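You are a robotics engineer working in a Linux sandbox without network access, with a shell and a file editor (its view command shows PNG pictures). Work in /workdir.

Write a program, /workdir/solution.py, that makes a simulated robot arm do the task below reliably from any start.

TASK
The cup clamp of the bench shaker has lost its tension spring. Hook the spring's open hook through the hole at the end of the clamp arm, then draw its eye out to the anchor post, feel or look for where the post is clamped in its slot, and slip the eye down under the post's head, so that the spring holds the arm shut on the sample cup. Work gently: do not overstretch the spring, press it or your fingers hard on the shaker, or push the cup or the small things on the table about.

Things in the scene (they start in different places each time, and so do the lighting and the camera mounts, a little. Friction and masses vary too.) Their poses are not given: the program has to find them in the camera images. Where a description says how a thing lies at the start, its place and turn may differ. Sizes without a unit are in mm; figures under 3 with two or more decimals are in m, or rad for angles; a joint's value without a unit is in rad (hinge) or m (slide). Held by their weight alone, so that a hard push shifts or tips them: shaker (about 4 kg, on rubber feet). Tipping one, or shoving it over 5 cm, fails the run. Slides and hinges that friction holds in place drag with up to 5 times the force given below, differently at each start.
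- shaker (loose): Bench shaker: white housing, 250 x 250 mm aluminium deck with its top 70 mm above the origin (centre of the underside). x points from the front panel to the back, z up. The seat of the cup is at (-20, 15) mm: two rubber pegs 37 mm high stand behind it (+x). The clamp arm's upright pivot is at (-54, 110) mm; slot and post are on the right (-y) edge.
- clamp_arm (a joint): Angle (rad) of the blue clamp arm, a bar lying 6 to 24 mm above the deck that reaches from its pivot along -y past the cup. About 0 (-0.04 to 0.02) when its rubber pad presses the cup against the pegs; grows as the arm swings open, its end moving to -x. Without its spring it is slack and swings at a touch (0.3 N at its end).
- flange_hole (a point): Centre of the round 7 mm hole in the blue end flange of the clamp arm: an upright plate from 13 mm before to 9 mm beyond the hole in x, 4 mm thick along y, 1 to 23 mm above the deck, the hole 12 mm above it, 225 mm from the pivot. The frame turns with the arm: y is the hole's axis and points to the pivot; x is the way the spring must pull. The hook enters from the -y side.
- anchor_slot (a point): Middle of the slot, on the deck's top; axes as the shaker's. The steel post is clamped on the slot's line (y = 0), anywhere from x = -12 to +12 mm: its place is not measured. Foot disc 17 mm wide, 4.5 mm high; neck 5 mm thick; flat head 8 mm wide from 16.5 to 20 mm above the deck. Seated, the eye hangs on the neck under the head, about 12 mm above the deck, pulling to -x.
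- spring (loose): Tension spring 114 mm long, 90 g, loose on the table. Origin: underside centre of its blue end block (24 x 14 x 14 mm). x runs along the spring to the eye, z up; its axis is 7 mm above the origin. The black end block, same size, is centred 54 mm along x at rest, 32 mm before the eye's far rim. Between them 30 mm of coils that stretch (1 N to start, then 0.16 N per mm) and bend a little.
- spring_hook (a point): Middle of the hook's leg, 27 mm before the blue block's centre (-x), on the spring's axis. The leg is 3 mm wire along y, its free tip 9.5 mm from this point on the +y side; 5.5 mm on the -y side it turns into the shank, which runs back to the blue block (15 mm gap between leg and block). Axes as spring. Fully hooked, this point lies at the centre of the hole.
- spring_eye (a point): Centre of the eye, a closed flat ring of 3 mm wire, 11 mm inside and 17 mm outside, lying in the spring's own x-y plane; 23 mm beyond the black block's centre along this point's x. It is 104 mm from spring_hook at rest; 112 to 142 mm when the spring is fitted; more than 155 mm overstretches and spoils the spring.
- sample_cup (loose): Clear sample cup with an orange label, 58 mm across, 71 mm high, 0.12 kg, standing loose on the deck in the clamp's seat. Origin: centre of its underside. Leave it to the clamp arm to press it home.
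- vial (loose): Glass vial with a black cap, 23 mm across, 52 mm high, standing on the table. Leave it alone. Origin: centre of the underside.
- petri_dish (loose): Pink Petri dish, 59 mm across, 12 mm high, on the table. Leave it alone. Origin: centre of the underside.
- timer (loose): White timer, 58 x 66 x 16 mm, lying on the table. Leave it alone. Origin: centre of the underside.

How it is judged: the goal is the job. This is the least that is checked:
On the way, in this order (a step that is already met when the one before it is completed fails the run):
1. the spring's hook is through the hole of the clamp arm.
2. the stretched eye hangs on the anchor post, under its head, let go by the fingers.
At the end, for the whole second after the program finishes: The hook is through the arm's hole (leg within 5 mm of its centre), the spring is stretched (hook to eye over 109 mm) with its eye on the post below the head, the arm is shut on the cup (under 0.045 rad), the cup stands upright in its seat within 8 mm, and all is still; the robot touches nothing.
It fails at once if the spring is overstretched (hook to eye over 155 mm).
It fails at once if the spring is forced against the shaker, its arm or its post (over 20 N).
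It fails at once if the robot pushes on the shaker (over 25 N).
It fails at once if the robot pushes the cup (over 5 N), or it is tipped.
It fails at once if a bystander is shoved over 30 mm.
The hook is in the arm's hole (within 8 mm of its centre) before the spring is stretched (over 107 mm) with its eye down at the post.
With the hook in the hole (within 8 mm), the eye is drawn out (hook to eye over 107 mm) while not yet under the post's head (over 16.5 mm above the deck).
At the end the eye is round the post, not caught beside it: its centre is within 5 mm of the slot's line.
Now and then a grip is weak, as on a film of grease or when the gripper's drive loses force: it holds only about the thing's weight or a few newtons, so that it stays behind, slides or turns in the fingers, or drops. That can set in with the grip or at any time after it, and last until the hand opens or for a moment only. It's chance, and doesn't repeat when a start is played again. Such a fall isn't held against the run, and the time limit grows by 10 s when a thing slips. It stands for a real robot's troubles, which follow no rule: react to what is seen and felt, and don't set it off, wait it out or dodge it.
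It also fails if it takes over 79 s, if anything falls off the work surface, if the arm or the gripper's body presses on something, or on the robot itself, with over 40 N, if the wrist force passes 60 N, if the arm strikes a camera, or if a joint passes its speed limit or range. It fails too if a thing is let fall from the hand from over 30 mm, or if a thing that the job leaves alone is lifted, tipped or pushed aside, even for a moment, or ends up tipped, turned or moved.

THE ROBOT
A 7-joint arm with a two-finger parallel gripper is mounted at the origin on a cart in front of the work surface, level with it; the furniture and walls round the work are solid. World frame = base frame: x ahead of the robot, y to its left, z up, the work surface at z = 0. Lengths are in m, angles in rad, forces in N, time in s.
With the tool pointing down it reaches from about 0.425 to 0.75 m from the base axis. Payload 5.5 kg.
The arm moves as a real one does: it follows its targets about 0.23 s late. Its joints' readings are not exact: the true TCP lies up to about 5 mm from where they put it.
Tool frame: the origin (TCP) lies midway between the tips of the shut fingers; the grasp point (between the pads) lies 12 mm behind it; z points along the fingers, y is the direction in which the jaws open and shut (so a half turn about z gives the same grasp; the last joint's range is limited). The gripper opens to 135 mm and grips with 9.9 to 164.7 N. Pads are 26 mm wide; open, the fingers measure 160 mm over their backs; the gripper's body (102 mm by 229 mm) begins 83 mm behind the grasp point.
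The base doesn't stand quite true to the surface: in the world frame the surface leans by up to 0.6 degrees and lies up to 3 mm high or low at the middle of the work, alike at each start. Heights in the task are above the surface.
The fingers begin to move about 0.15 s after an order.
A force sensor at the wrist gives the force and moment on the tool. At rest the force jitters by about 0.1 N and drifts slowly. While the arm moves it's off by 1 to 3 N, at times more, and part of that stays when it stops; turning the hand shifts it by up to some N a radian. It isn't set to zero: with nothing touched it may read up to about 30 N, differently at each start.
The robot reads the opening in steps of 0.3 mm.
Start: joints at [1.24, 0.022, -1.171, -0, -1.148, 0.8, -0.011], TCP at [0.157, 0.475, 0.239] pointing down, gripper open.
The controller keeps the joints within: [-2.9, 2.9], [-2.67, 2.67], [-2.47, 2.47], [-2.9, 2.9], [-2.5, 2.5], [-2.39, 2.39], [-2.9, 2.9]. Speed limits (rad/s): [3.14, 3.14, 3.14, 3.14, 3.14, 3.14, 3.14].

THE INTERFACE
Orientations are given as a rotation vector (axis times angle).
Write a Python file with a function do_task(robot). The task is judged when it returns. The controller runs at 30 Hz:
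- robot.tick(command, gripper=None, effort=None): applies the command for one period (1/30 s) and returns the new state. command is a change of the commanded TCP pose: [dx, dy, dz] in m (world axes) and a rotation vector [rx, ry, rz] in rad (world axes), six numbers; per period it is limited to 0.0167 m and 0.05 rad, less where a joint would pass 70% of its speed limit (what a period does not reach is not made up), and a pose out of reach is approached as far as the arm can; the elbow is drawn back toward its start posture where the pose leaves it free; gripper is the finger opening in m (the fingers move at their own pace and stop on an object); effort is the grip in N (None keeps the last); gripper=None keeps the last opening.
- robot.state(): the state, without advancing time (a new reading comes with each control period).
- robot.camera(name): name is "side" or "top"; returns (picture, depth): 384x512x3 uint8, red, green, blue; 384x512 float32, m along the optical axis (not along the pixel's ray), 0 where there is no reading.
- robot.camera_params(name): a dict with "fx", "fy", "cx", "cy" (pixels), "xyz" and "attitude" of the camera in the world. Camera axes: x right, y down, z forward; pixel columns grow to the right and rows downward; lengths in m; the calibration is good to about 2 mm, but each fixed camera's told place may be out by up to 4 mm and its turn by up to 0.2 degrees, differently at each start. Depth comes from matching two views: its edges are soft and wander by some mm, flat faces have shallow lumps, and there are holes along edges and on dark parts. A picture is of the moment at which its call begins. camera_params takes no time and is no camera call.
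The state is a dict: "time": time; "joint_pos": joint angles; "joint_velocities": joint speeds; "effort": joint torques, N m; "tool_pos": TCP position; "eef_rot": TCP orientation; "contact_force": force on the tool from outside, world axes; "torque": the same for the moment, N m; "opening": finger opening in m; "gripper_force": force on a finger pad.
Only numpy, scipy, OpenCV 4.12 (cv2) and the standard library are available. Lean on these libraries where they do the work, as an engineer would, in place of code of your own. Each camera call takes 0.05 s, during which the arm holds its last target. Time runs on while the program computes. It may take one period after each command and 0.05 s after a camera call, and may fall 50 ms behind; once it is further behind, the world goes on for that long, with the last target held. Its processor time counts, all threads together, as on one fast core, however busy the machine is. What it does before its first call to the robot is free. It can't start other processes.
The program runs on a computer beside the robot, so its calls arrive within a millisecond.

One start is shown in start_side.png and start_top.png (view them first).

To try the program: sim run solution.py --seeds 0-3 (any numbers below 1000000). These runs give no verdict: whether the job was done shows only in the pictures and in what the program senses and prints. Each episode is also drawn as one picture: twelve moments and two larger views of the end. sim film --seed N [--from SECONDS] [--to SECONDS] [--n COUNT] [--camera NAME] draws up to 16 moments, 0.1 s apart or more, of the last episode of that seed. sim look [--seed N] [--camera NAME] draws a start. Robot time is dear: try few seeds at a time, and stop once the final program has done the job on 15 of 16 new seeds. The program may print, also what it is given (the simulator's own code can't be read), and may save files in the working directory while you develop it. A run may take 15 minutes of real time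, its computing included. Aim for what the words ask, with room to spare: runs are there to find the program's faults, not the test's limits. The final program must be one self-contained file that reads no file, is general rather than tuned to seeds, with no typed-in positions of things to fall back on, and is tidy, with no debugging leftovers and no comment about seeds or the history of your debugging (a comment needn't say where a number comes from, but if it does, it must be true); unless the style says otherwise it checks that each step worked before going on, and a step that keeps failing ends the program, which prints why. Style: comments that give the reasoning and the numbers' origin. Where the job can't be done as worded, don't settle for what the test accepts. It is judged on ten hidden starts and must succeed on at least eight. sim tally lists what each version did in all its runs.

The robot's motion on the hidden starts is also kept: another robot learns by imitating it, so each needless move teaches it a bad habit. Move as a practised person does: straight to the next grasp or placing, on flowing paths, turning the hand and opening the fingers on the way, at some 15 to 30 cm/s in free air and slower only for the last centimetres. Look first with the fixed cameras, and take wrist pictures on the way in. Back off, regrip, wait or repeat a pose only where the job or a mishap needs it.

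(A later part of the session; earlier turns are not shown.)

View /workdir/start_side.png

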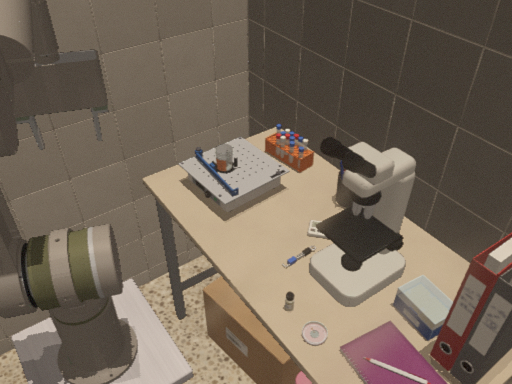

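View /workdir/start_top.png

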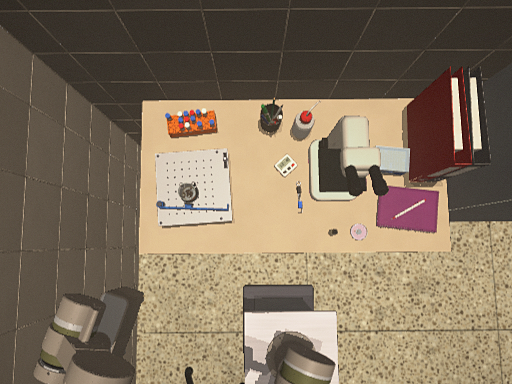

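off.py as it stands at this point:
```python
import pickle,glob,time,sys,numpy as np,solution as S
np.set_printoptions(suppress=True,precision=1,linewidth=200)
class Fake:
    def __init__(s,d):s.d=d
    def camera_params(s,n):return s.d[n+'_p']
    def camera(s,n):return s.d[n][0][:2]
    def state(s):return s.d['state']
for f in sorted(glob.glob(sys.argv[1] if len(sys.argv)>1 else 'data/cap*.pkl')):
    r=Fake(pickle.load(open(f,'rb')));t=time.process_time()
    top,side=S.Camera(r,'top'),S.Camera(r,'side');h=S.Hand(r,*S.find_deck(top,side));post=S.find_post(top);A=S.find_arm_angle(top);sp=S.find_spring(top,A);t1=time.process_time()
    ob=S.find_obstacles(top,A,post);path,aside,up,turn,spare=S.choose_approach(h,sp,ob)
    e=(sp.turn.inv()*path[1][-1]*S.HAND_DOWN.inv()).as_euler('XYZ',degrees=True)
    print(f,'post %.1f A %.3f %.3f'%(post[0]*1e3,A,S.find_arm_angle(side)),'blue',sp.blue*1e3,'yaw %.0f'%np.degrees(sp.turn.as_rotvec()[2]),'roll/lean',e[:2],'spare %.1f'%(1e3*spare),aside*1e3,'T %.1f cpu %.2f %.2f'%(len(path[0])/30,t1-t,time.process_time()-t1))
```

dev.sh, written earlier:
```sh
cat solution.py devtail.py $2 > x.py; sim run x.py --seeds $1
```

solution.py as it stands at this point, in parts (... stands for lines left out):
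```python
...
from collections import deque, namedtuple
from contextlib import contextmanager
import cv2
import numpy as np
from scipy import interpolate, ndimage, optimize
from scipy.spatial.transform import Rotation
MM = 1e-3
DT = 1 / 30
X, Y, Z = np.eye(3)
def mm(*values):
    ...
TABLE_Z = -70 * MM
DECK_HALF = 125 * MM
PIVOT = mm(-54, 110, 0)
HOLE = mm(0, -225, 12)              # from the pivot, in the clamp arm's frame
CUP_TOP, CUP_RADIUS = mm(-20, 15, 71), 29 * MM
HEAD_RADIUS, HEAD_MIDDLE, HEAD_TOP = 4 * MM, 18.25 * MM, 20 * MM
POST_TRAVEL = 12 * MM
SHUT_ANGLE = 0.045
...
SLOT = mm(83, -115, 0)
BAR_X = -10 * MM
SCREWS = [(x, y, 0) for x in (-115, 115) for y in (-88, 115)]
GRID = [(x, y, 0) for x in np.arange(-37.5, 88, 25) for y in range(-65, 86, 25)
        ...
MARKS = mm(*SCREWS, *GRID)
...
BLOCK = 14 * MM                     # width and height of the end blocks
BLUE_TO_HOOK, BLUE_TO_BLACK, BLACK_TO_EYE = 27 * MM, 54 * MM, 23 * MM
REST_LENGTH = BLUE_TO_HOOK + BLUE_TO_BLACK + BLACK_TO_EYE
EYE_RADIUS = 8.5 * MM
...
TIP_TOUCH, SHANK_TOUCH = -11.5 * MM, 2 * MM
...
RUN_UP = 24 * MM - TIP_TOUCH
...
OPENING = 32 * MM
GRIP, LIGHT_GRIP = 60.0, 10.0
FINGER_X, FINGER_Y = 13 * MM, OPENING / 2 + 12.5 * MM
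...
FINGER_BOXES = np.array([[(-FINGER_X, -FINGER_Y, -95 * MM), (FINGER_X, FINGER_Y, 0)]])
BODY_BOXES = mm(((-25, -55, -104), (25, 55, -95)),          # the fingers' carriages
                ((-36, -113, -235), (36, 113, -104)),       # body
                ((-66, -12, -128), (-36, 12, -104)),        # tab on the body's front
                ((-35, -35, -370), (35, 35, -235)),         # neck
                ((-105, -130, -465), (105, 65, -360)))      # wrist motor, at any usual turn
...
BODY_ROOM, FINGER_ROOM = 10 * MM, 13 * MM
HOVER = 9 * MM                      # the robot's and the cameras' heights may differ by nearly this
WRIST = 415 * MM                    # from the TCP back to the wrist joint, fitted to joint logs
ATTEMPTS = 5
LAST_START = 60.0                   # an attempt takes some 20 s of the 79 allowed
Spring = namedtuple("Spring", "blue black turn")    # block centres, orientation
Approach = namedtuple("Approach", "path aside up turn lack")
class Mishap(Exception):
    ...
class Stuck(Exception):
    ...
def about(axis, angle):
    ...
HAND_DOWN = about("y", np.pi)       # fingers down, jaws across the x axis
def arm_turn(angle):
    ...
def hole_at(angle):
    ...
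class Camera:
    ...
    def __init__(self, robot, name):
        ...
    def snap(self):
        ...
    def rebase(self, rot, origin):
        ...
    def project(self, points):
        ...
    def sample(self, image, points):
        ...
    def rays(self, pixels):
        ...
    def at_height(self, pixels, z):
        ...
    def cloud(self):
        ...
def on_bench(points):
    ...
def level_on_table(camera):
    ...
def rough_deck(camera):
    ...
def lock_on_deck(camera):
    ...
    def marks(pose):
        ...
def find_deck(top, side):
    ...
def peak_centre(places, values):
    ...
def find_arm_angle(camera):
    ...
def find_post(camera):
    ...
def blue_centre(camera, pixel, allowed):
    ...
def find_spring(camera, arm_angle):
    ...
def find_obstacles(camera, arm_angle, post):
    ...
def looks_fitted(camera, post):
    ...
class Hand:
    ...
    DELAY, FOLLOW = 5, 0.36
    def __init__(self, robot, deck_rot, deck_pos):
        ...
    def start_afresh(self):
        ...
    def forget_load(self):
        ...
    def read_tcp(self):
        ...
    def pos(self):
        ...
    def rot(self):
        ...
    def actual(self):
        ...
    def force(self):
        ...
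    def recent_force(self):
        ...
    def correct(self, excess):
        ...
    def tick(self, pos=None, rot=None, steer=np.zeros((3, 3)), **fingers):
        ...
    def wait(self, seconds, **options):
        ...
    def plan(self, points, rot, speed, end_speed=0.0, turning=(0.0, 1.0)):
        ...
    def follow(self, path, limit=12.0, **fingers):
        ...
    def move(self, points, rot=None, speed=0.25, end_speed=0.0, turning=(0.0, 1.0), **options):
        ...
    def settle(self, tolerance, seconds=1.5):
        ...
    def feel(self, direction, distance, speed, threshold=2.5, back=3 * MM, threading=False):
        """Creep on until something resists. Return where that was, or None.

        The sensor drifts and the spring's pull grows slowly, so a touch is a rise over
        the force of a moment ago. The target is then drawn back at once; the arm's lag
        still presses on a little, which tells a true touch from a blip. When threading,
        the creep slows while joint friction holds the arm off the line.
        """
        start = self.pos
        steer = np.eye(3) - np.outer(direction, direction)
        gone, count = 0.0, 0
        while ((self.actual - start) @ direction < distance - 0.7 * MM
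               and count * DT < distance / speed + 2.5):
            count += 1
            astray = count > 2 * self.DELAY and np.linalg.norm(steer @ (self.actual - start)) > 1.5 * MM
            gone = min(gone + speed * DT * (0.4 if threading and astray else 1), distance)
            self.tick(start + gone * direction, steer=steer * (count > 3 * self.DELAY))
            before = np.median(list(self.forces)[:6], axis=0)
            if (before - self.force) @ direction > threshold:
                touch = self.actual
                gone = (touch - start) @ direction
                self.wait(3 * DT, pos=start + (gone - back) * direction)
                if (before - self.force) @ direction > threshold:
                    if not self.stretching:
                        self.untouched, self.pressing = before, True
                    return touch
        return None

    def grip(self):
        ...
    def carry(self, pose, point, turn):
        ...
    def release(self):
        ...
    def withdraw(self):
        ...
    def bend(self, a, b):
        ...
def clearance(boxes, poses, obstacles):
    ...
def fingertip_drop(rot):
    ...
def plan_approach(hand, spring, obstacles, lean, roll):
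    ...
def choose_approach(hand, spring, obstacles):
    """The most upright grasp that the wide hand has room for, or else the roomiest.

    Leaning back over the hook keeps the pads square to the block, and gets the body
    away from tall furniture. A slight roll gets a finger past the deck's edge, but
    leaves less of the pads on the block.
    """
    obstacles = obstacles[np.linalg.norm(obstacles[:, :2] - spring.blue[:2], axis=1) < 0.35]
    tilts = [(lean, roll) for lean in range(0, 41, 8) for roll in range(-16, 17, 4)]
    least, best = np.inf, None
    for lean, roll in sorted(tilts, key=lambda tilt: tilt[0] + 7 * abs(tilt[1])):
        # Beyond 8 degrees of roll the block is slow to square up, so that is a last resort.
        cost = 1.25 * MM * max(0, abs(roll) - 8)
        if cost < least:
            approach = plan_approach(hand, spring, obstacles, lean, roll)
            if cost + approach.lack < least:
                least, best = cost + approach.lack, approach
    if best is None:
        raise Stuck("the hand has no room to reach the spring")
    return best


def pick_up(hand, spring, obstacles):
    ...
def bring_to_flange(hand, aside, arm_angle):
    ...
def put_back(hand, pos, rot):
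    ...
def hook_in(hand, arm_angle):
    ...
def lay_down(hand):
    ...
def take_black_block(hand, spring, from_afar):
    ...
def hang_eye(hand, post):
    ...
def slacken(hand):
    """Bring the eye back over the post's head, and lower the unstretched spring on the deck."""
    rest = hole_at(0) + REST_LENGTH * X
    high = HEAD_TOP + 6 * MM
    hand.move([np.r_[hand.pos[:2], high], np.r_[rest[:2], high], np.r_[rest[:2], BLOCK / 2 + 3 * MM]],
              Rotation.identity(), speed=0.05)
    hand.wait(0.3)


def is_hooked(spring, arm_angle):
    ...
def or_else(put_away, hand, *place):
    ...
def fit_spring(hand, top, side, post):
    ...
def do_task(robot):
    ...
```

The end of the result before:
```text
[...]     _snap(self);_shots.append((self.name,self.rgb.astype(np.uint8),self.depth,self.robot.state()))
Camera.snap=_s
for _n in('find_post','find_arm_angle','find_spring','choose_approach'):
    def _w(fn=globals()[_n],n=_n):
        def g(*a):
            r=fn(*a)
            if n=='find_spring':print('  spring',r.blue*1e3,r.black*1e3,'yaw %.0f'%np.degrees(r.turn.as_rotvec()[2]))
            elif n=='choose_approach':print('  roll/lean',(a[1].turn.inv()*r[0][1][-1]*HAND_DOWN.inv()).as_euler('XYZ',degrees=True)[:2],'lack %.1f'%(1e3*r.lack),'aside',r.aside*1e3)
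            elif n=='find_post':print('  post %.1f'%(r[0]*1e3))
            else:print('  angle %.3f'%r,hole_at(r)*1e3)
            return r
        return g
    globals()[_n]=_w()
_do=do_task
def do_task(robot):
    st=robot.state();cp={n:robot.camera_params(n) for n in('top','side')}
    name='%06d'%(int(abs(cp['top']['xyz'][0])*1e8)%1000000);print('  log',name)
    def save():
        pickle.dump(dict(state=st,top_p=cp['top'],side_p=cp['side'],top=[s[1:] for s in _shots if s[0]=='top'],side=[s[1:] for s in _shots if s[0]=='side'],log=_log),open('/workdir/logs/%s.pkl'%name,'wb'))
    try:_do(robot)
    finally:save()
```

```bash
cd /workdir && sed -n 896,960p solution.py; sim tally | tail -30; ls -t logs | head
```

```text
        with or_else(lay_down, hand):
            spring = hook_in(hand, arm_angle)
    take_black_block(hand, spring, from_afar=hooked)
    with or_else(slacken, hand):
        hang_eye(hand, post)
    hand.move([hand.pos + 0.1 * Z])
    hand.wait(0.3)
    side.snap()
    if not looks_fitted(side, post):
        raise Mishap("the spring does not look fitted")


def do_task(robot):
    try:
        top, side = Camera(robot, "top"), Camera(robot, "side")
        hand = Hand(robot, *find_deck(top, side))
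        post = find_post(top)
        for attempt in range(1, ATTEMPTS + 1):
            try:
                fit_spring(hand, top, side, post)
                print("The spring is fitted.")
                return
            except Mishap as mishap:
                print(f"Attempt {attempt}, at {hand.state['time']:.1f} s: {mishap}.")
            hand.withdraw()
            if hand.state["time"] > LAST_START:
                raise Stuck("there is no time for another attempt")
            top.snap()
        raise Stuck(f"{ATTEMPTS} attempts failed")
    except (Mishap, Stuck) as reason:
        print(f"Giving up: {reason}.")
versions 1-3: 8 runs
version 4, x.py: 3 runs, on seeds 0-2; peak wrist force 14 N, highest fall 6 mm, largest shift of a thing to be left alone 0 mm
version 5, x.py: 4 runs, on seeds 0,2,15-16; peak wrist force 16 N, highest fall 0 mm, largest shift of a thing to be left alone 0 mm
version 6, x.py: 4 runs, on seeds 0,2,10,19; peak wrist force 18 N, highest fall 0 mm, largest shift of a thing to be left alone 0 mm
version 7, x.py: 3 runs, on seeds 0,16,19; peak wrist force 15 N, highest fall 27 mm, largest shift of a thing to be left alone 0 mm
version 8, x.py: 6 runs, on seeds 16,30-34; peak wrist force 15 N, highest fall 0 mm, largest shift of a thing to be left alone 0 mm
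version 9, x.py: 6 runs, on seeds 103,111,116,153,161,186; peak wrist force 73 N, highest fall 0 mm, largest shift of a thing to be left alone 0 mm
version 10, x.py: 5 runs, on seeds 4,103,116,153,161; peak wrist force 66 N, highest fall 0 mm, largest shift of a thing to be left alone 0 mm
version 11, x.py: 4 runs, on seeds 4,103,116,161; peak wrist force 53 N, highest fall 1 mm, largest shift of a thing to be left alone 0 mm
version 12, x_44.py: 2 runs, on seeds 40,44; peak wrist force 15 N, highest fall 1 mm, largest shift of a thing to be left alone 0 mm
version 13, x_41.py: 1 runs, on seeds 41; peak wrist force 12 N, highest fall 40 mm, largest shift of a thing to be left alone 0 mm
version 14, x_42.py: 1 runs, on seeds 42; peak wrist force 22 N, highest fall 0 mm, largest shift of a thing to be left alone 0 mm
version 15, x_43.py: 1 runs, on seeds 43; peak wrist force 12 N, highest fall 21 mm, largest shift of a thing to be left alone 0 mm
The program as it stands hasn't run.
056322.pkl
281466.pkl
189675.pkl
942517.pkl
051302.pkl
941680.pkl
065482.pkl
573169.pkl
147450.pkl
858811.pkl
```

```bash
cd /workdir && python3 - <<'E'
s=open('solution.py').read()
old=s[s.index("            astray = count > 2 * self.DELAY"):s.index("        return None\n\n    def grip")]
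new='''            caught_up = count > 2 * self.DELAY
            astray = caught_up and np.linalg.norm(steer @ (self.actual - start)) > 1.5 * MM
            gone = min(gone + speed * DT * (0.4 if threading and astray else 1), distance)
            self.tick(start + gone * direction, steer=steer * (count > 3 * self.DELAY))
            before = np.median(list(self.forces)[:6], axis=0)
            # While the arm still finishes the faster move before, the spring's pull grows fast.
            needed = threshold * (2.5 if self.stretching and not caught_up else 1)
            if (before - self.force) @ direction > needed:
                touch = self.actual
                gone = (touch - start) @ direction
                self.wait(3 * DT, pos=start + (gone - back) * direction)
                # The post stops the hand; the spring's pull alone does not.
                went_on = self.stretching and (self.actual - touch) @ direction > 0.9 * MM
                if (before - self.force) @ direction > threshold and not went_on:
                    if not self.stretching:
                        self.untouched, self.pressing = before, True
                    return touch
'''
s=s.replace(old,new)
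old=s[s.index("        # Beyond 8 degrees of roll"):s.index("        if cost < least:")]
new='''        # A tilt has to gain some room to be worth it. Beyond 8 degrees of roll the block
        # is slow to square up, so that is a last resort.
        cost = (0.05 * lean + 0.2 * abs(roll) + 1.25 * max(0, abs(roll) - 8)) * MM
'''
s=s.replace(old,new)
open('solution.py','w').write(s)
E
awk 'length>100{print FILENAME": "FNR": "length}' solution.py; python3 -m pyflakes solution.py 2>&1 | head; for n in $(grep -oE '\b[A-Z][A-Z_]{2,}\b' solution.py | sort -u); do c=$(grep -cw $n solution.py); [ $c -lt 2 ] && echo unused $n; done; OMP_NUM_THREADS=1 python3 off.py 'logs/*.pkl' | tail -70
```

```text
solution.py: 862: 102
unused BORDER_CONSTANT
unused MORPH_CLOSE
logs/041890.pkl post 93.5 A 0.134 0.128 blue [-110.8 -483.8  -63. ] yaw -43 roll/lean [ -0. -16.] spare 0.0 [0. 0. 0.] T 4.0 cpu 0.19 0.06
logs/051302.pkl post 93.4 A 0.146 0.135 blue [-123.8 -309.5  -63. ] yaw -34 roll/lean [0. 0.] spare 0.0 [0. 0. 0.] T 3.8 cpu 0.18 0.04
logs/056322.pkl post 92.3 A 0.100 0.082 blue [-113.1 -244.8  -63. ] yaw -17 roll/lean [  0. -24.] spare 0.0 [0. 0. 0.] T 3.5 cpu 0.18 0.07
logs/065482.pkl post 84.9 A 0.132 0.121 blue [ -61.6 -145.5  -63. ] yaw -25 roll/lean [4. 0.] spare 6.9 [ -6.6 -14.    0. ] T 3.4 cpu 0.17 0.13
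logs/107283.pkl post 89.9 A 0.131 0.124 blue [ -28.5 -302.3  -63. ] yaw 5 roll/lean [-0. -8.] spare 0.0 [0. 0. 0.] T 3.2 cpu 0.17 0.04
logs/147450.pkl post 79.7 A 0.136 0.126 blue [  13.1 -208.8  -63. ] yaw 19 roll/lean [-8.  0.] spare 4.0 [0. 0. 0.] T 3.3 cpu 0.16 0.22
logs/189675.pkl post 94.9 A 0.100 0.086 blue [ -11.  -193.2  -63. ] yaw 15 roll/lean [0. 0.] spare 0.0 [0. 0. 0.] T 3.1 cpu 0.16 0.04
logs/280154.pkl post 94.1 A 0.143 0.136 blue [  -0.  -172.7  -63. ] yaw -12 roll/lean [0. 0.] spare 0.0 [0. 0. 0.] T 3.3 cpu 0.17 0.04
logs/281466.pkl post 76.3 A 0.135 0.130 blue [-142.9 -275.4  -63. ] yaw 3 roll/lean [  0. -24.] spare 0.0 [0. 0. 0.] T 3.3 cpu 0.18 0.07
logs/436526.pkl post 72.0 A 0.140 0.134 blue [ -17.8 -208.4  -63. ] yaw 48 roll/lean [-4.  0.] spare 6.3 [0. 0. 0.] T 3.0 cpu 0.16 0.20
logs/438509.pkl post 87.4 A 0.137 0.135 blue [   2.9 -273.5  -63. ] yaw -0 roll/lean [ -0. -16.] spare 0.0 [0. 0. 0.] T 3.4 cpu 0.19 0.05
logs/471293.pkl post 72.8 A 0.146 0.150 blue [-150.8 -143.4  -63. ] yaw -9 roll/lean [ 0. -8.] spare 0.0 [-0.4 -2.4  0. ] T 3.3 cpu 0.18 0.04
logs/573169.pkl post 73.6 A 0.157 0.147 blue [   1.5 -153.6  -63. ] yaw -20 roll/lean [  8. -24.] spare 1.9 [ -4.4 -12.2   0. ] T 3.6 cpu 0.18 0.24
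logs/665440.pkl post 91.6 A 0.154 0.146 blue [ -34.7 -391.9  -63. ] yaw -15 roll/lean [ 0. -8.] spare 0.0 [0. 0. 0.] T 3.5 cpu 0.19 0.05
logs/747702.pkl post 92.2 A 0.157 0.155 blue [-112.7 -250.3  -63. ] yaw 9 roll/lean [  0. -16.] spare 0.0 [0. 0. 0.] T 3.3 cpu 0.18 0.05
logs/766587.pkl post 74.6 A 0.139 0.133 blue [ -21.2 -152.5  -63. ] yaw 6 roll/lean [4. 0.] spare 0.0 [  1.2 -10.8   0. ] T 3.1 cpu 0.20 0.06
logs/791691.pkl post 73.9 A 0.131 0.129 blue [  54.6 -181.4  -63. ] yaw 18 roll/lean [-0.  0.] spare 0.0 [0. 0. 0.] T 3.1 cpu 0.25 0.06
logs/858811.pkl post 93.4 A 0.121 0.116 blue [ -56.5 -337.2  -63. ] yaw -1 roll/lean [  0. -24.] spare 0.0 [ 0.2 11.9  0. ] T 3.4 cpu 0.18 0.09
logs/917719.pkl post 71.8 A 0.145 0.131 blue [ -75.6 -216.   -63. ] yaw 10 roll/lean [-0.  0.] spare 0.0 [0. 0. 0.] T 3.1 cpu 0.18 0.04
logs/941680.pkl post 75.1 A 0.136 0.128 blue [ -20.4 -144.8  -63. ] yaw 14 roll/lean [  4. -16.] spare 8.3 [  3.8 -15.7   0. ] T 3.2 cpu 0.18 0.19
logs/942517.pkl post 79.1 A 0.155 0.138 blue [ -39.8 -176.2  -63. ] yaw 17 roll/lean [-4.  0.] spare 6.1 [0. 0. 0.] T 3.2 cpu 0.17 0.19
logs/946238.pkl post 87.9 A 0.115 0.108 blue [ -72.9 -304.7  -63. ] yaw 18 roll/lean [-0.  0.] spare 0.0 [0. 0. 0.] T 3.1 cpu 0.18 0.04
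logs/970951.pkl post 81.4 A 0.118 0.108 blue [   2.7 -231.8  -63. ] yaw -30 roll/lean [ -0. -24.] spare 0.0 [0. 0. 0.] T 3.7 cpu 0.18 0.09
logs/994901.pkl post 78.9 A 0.139 0.132 blue [  26.9 -274.2  -63. ] yaw -20 roll/lean [ -0. -16.] spare 0.0 [0. 0. 0.] T 3.5 cpu 0.19 0.06
```

```bash
cd /workdir && python3 - <<'E'
s=open('solution.py').read()
s=s.replace("""        gone, count = 0.0, 0
""","""        drawing = self.stretching and direction @ X > 0.5
        gone, count = 0.0, 0
""")
s=s.replace("2.5 if self.stretching and not caught_up","2.5 if drawing and not caught_up").replace("went_on = self.stretching and","went_on = drawing and")
s=s.replace("""    hand.move([np.r_[hand.pos[:2], high], np.r_[rest[:2], high], np.r_[rest[:2], BLOCK / 2 + 3 * MM]],
              Rotation.identity(), speed=0.05)""","""    hand.move([np.r_[hand.pos[:2], high], np.r_[rest[:2], high],
               np.r_[rest[:2], BLOCK / 2 + 3 * MM]], Rotation.identity(), speed=0.05)""")
open('solution.py','w').write(s)
E
sh dev.sh 42,44,116
```

```text
seed 42: ran (20.32 s, 0.1 s of it while the program computed)
  peaks (forces smoothed over 0.04 s; joint_speed as a share of its limit): {'wrist_N': 12.96, 'joint_speed': 0.26}
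  printed:
      log 189675
      post 94.9
      angle 0.100 [ -76.4 -113.9   12. ]
      spring [ -11.  -193.2  -63. ] [  41.2 -179.4  -63. ] yaw 15
      roll/lean [-0.  0.] lack 0.0 aside [0. 0. 0.]
          lat 0.2/0.0 0.2/0.1 0.2/0.2 0.1/0.2 0.1/0.2 Fmax [ 2.5  0.5 12.5]
      t=4.6 feel [-0. -0. -1.] [  -7.  -192.   -67.6] now [  -7.  -192.   -67.6] err [0. 0. 0.]
          lat 0.8/2.3 -0.2/2.1 -0.8/2.1 -1.3/0.9 -1.2/-0.7 -1.5/-2.0 0.5/-0.7 1.7/-0.0 1.1/0.2 0.5/0.3 0.2/0.3 0.0/0.3 -0.0/0.2 Fmax [1.1 5.4 1.4]
      t=9.0 feel [0.1 1.  0. ] [ -76.2 -111.6   12.2] now [ -76.2 -111.4   12.2] err [0.  0.  2.4]
          lat -0.4/0.2 -0.5/0.2 -0.4/0.3 -0.3/0.2 Fmax [3.6 2.1 1.8]
      t=10.8 feel [1. 0. 0.] [ -50.  -114.9   12.2] now [ -49.4 -114.8   12.1] err [0.  0.  2.4]
          lat -0.2/2.3 0.1/1.4 Fmax [4.8 1.2 1.4]
      t=14.6 feel [1. 0. 0.] [  80.7 -114.9   19.5] now [  80.8 -114.9   19.2] err [0.  0.3 2.4]
          lat 0.1/0.1 0.6/0.2 -0.2/0.0 -0.0/-0.0 -0.0/0.0 Fmax [0.7 0.7 1.3]
      t=17.5 feel [-0. -0. -1.] None now [  93.2 -115.    13.1] err [0.  0.3 2.4]
      angle -0.024 [ -48.5 -114.9   12. ]
    The spring is fitted.
seed 44: ran (21.92 s, 0.17 s of it while the program computed)
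  peaks (forces smoothed over 0.04 s; joint_speed as a share of its limit): {'wrist_N': 11.24, 'joint_speed': 0.42}
  printed:
      log 056322
      post 92.3
      angle 0.100 [ -76.4 -113.9   12. ]
      spring [-113.1 -244.8  -63. ] [ -61.6 -260.8  -63. ] yaw -17
      roll/lean [ -0. -24.] lack 0.0 aside [0. 0. 0.]
          lat -0.1/0.0 0.2/0.2 0.2/0.4 0.2/0.5 0.1/0.6 0.1/0.7 0.3/0.8 Fmax [ 5.5  0.8 10.2]
      t=5.4 feel [-0. -0. -1.] [-103.4 -247.   -65.6] now [-103.3 -247.   -65.8] err [0. 0. 0.]
          lat -1.2/0.4 -0.3/0.5 -0.1/0.4 0.1/0.4 0.1/0.4 0.1/0.4 0.1/0.4 0.1/0.3 0.1/0.3 0.1/0.2 -0.0/0.1 Fmax [1.1 6.4 1.1]
      t=9.4 feel [0.1 1.  0. ] [ -75.8 -108.    12.2] now [ -75.8 -107.8   12.1] err [ 0.   0.  -0.9]
          lat -0.3/-0.1 -0.2/-0.1 0.1/0.1 0.4/0.4 0.4/0.3 Fmax [5.2 1.1 1.8]
      t=11.3 feel [1. 0. 0.] [ -46.1 -110.6   12.4] now [ -45.2 -110.6   12.2] err [ 0.   0.  -0.9]
          lat -0.6/1.4 -0.6/1.1 Fmax [8.1 0.9 5. ]
      t=15.4 feel [1. 0. 0.] [  79.4 -115.5   19.1] now [  79.8 -115.5   18.7] err [ 0.4  3.9 -0.9]
          lat -0.0/1.0 -0.5/0.8 -0.2/0.2 -0.0/0.0 0.0/0.1 Fmax [0.8 1.7 1.1]
      t=19.1 feel [-0. -0. -1.] None now [  92.  -115.    13.2] err [ 0.4  3.9 -0.9]
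      angle -0.029 [ -47.5 -114.9   12. ]
    The spring is fitted.
seed 116: ran (22.75 s, 0.17 s of it while the program computed)
  peaks (forces smoothed over 0.04 s; joint_speed as a share of its limit): {'wrist_N': 17.73, 'joint_speed': 0.16}
  printed:
      log 065482
      post 84.9
      angle 0.132 [ -83.7 -113.    12. ]
      spring [ -61.6 -145.5  -63. ] [ -12.7 -168.4  -63. ] yaw -25
      roll/lean [4. 0.] lack 6.9 aside [ -6.6 -14.    0. ]
          lat 0.4/2.3 -0.0/0.7 -0.5/-0.5 -1.1/-1.6 0.0/-0.9 Fmax [3.9 7.9 1.4]
      t=5.0 feel [ 0.4  0.9 -0. ] [ -60.3 -153.3  -45.5] now [ -60.4 -153.   -45.4] err [0. 0. 0.]
          lat -1.3/-0.2 -1.2/-0.3 -0.7/-0.4 0.9/-0.4 2.1/-0.4 1.1/-0.6 Fmax [ 3.6  2.3 16.1]
      t=7.2 feel [ 0.   0.1 -1. ] [ -59.8 -154.1  -66.9] now [ -59.8 -154.1  -67. ] err [0. 0. 0.]
          lat -1.0/0.8 -0.4/0.7 -0.0/0.7 0.1/0.7 0.1/0.6 0.1/0.6 0.1/0.5 0.1/0.4 0.1/0.4 -0.0/0.3 Fmax [1. 6. 1.]
      t=10.9 feel [0.1 1.  0. ] [ -83.3 -110.5   12.4] now [ -83.3 -110.3   12.3] err [0.  0.  1.1]
          lat -0.5/0.3 0.0/0.3 0.3/0.3 0.3/0.3 0.3/0.1 Fmax [4.3 1.9 2.1]
      t=12.9 feel [1. 0. 0.] [ -48.2 -114.    12.2] now [ -47.6 -114.    12.1] err [0.  0.  1.1]
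          lat -0.9/0.4 -0.2/0.8 0.2/0.2 Fmax [7.8 4.5 4.3]
      t=16.8 feel [1. 0. 0.] [  71.7 -114.8   18.8] now [  72.1 -114.7   18.5] err [0.1 0.6 1.1]
          lat -0.0/-0.7 0.8/-0.6 -0.1/-0.7 0.0/-0.7 0.1/-0.7 Fmax [1.  0.8 1.2]
      t=19.9 feel [-0. -0. -1.] None now [  84.3 -115.7   13.1] err [0.1 0.6 1.1]
      angle -0.029 [ -47.5 -114.9   12. ]
    The spring is fitted.
seed 42 drawn, picture: /workdir/pics/film_51_42.png
seed 44 drawn, picture: /workdir/pics/film_51_44.png
seed 116 drawn, picture: /workdir/pics/film_51_116.png
3 run
```

```bash
cd /workdir && sim run solution.py --seeds 200-207
```

```text
seed 200: ran (22.97 s, 0.12 s of it while the program computed)
  peaks (forces smoothed over 0.04 s; joint_speed as a share of its limit): {'wrist_N': 10.02, 'joint_speed': 0.59}
  printed:
    The spring is fitted.
seed 201: ran (21.73 s, 0.05 s of it while the program computed)
  peaks (forces smoothed over 0.04 s; joint_speed as a share of its limit): {'wrist_N': 10.73, 'joint_speed': 0.42}
  printed:
    The spring is fitted.
seed 202: ran (21.38 s, 0.3 s of it while the program computed)
  peaks (forces smoothed over 0.04 s; joint_speed as a share of its limit): {'wrist_N': 12.49, 'joint_speed': 0.15}
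  printed:
    The spring is fitted.
seed 203: ran (20.67 s, 0.19 s of it while the program computed)
  peaks (forces smoothed over 0.04 s; joint_speed as a share of its limit): {'wrist_N': 11.4, 'joint_speed': 0.39}
  printed:
    The spring is fitted.
seed 204: ran (21.58 s, 0.07 s of it while the program computed)
  peaks (forces smoothed over 0.04 s; joint_speed as a share of its limit): {'wrist_N': 11.34, 'joint_speed': 0.3}
  printed:
    The spring is fitted.
seed 205: ran (20.91 s, 0.06 s of it while the program computed)
  peaks (forces smoothed over 0.04 s; joint_speed as a share of its limit): {'wrist_N': 12.48, 'joint_speed': 0.33}
  printed:
    The spring is fitted.
seed 206: ran (29.95 s, 0.05 s of it while the program computed)
  peaks (forces smoothed over 0.04 s; joint_speed as a share of its limit): {'wrist_N': 16.21, 'joint_speed': 0.3}
  printed:
    Attempt 1, at 5.6 s: the grip is failing.
    The spring is fitted.
seed 207: ran (21.56 s, 0.17 s of it while the program computed)
  peaks (forces smoothed over 0.04 s; joint_speed as a share of its limit): {'wrist_N': 9.51, 'joint_speed': 0.19}
  printed:
    The spring is fitted.
seed 200 drawn, picture: /workdir/pics/film_59_200.png
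seed 201 drawn, picture: /workdir/pics/film_59_201.png
seed 202 drawn, picture: /workdir/pics/film_59_202.png
seed 203 drawn, picture: /workdir/pics/film_59_203.png
seed 204 drawn, picture: /workdir/pics/film_59_204.png
seed 205 drawn, picture: /workdir/pics/film_59_205.png
seed 206 drawn, picture: /workdir/pics/film_59_206.png
seed 207 drawn, picture: /workdir/pics/film_59_207.png
8 run
```

View /workdir/pics/film_59_206.png

```bash
cd /workdir && python3 -c "
import cv2;print(cv2.imread('pics/film_59_206.png').shape)"
```

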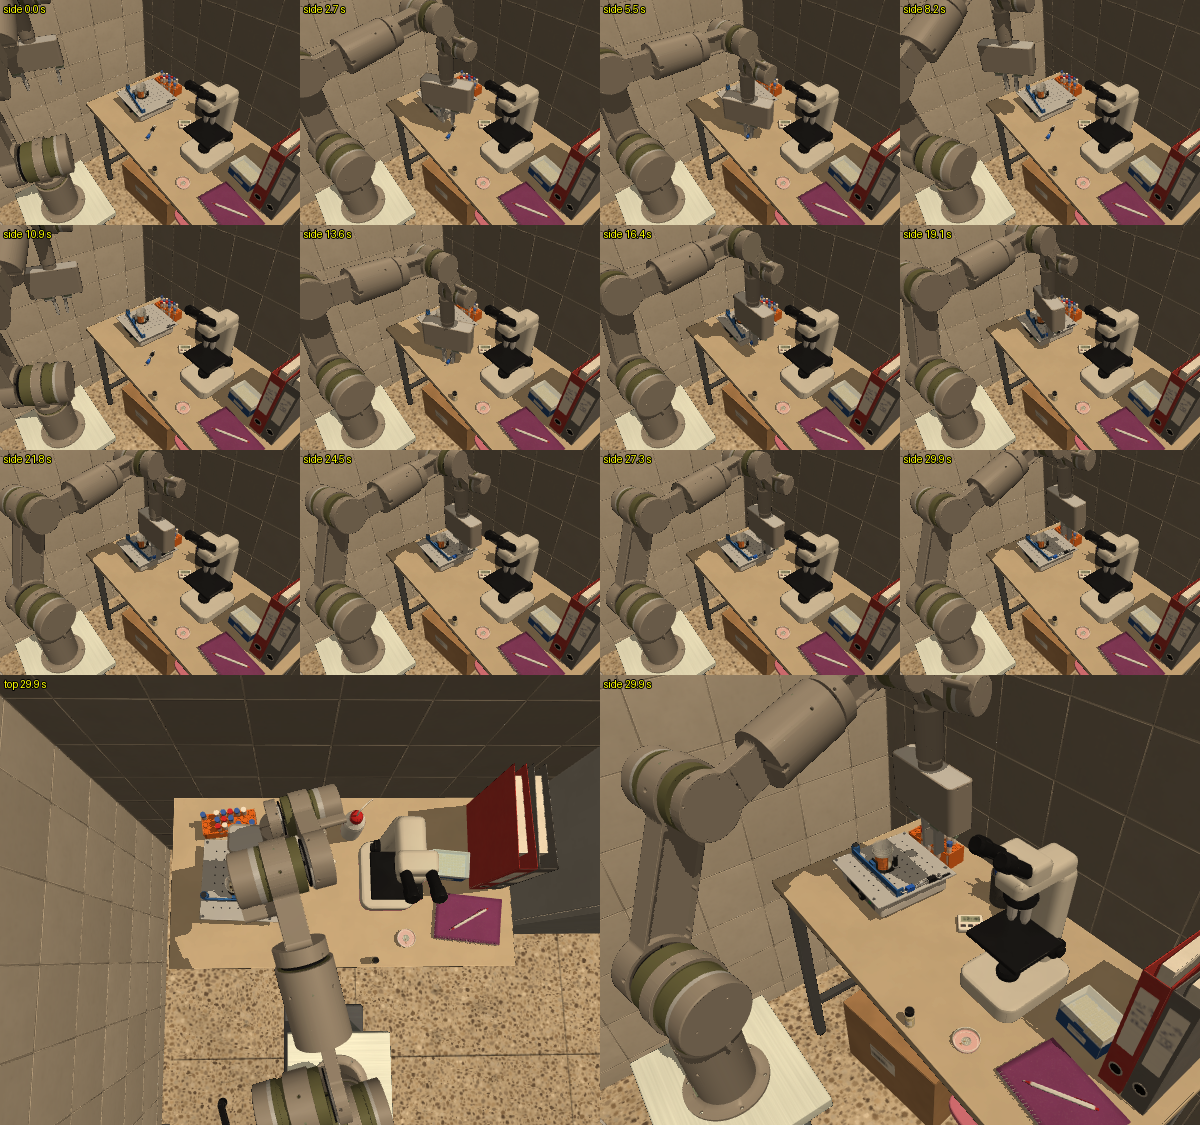

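```text
(1125, 1200, 3)
```

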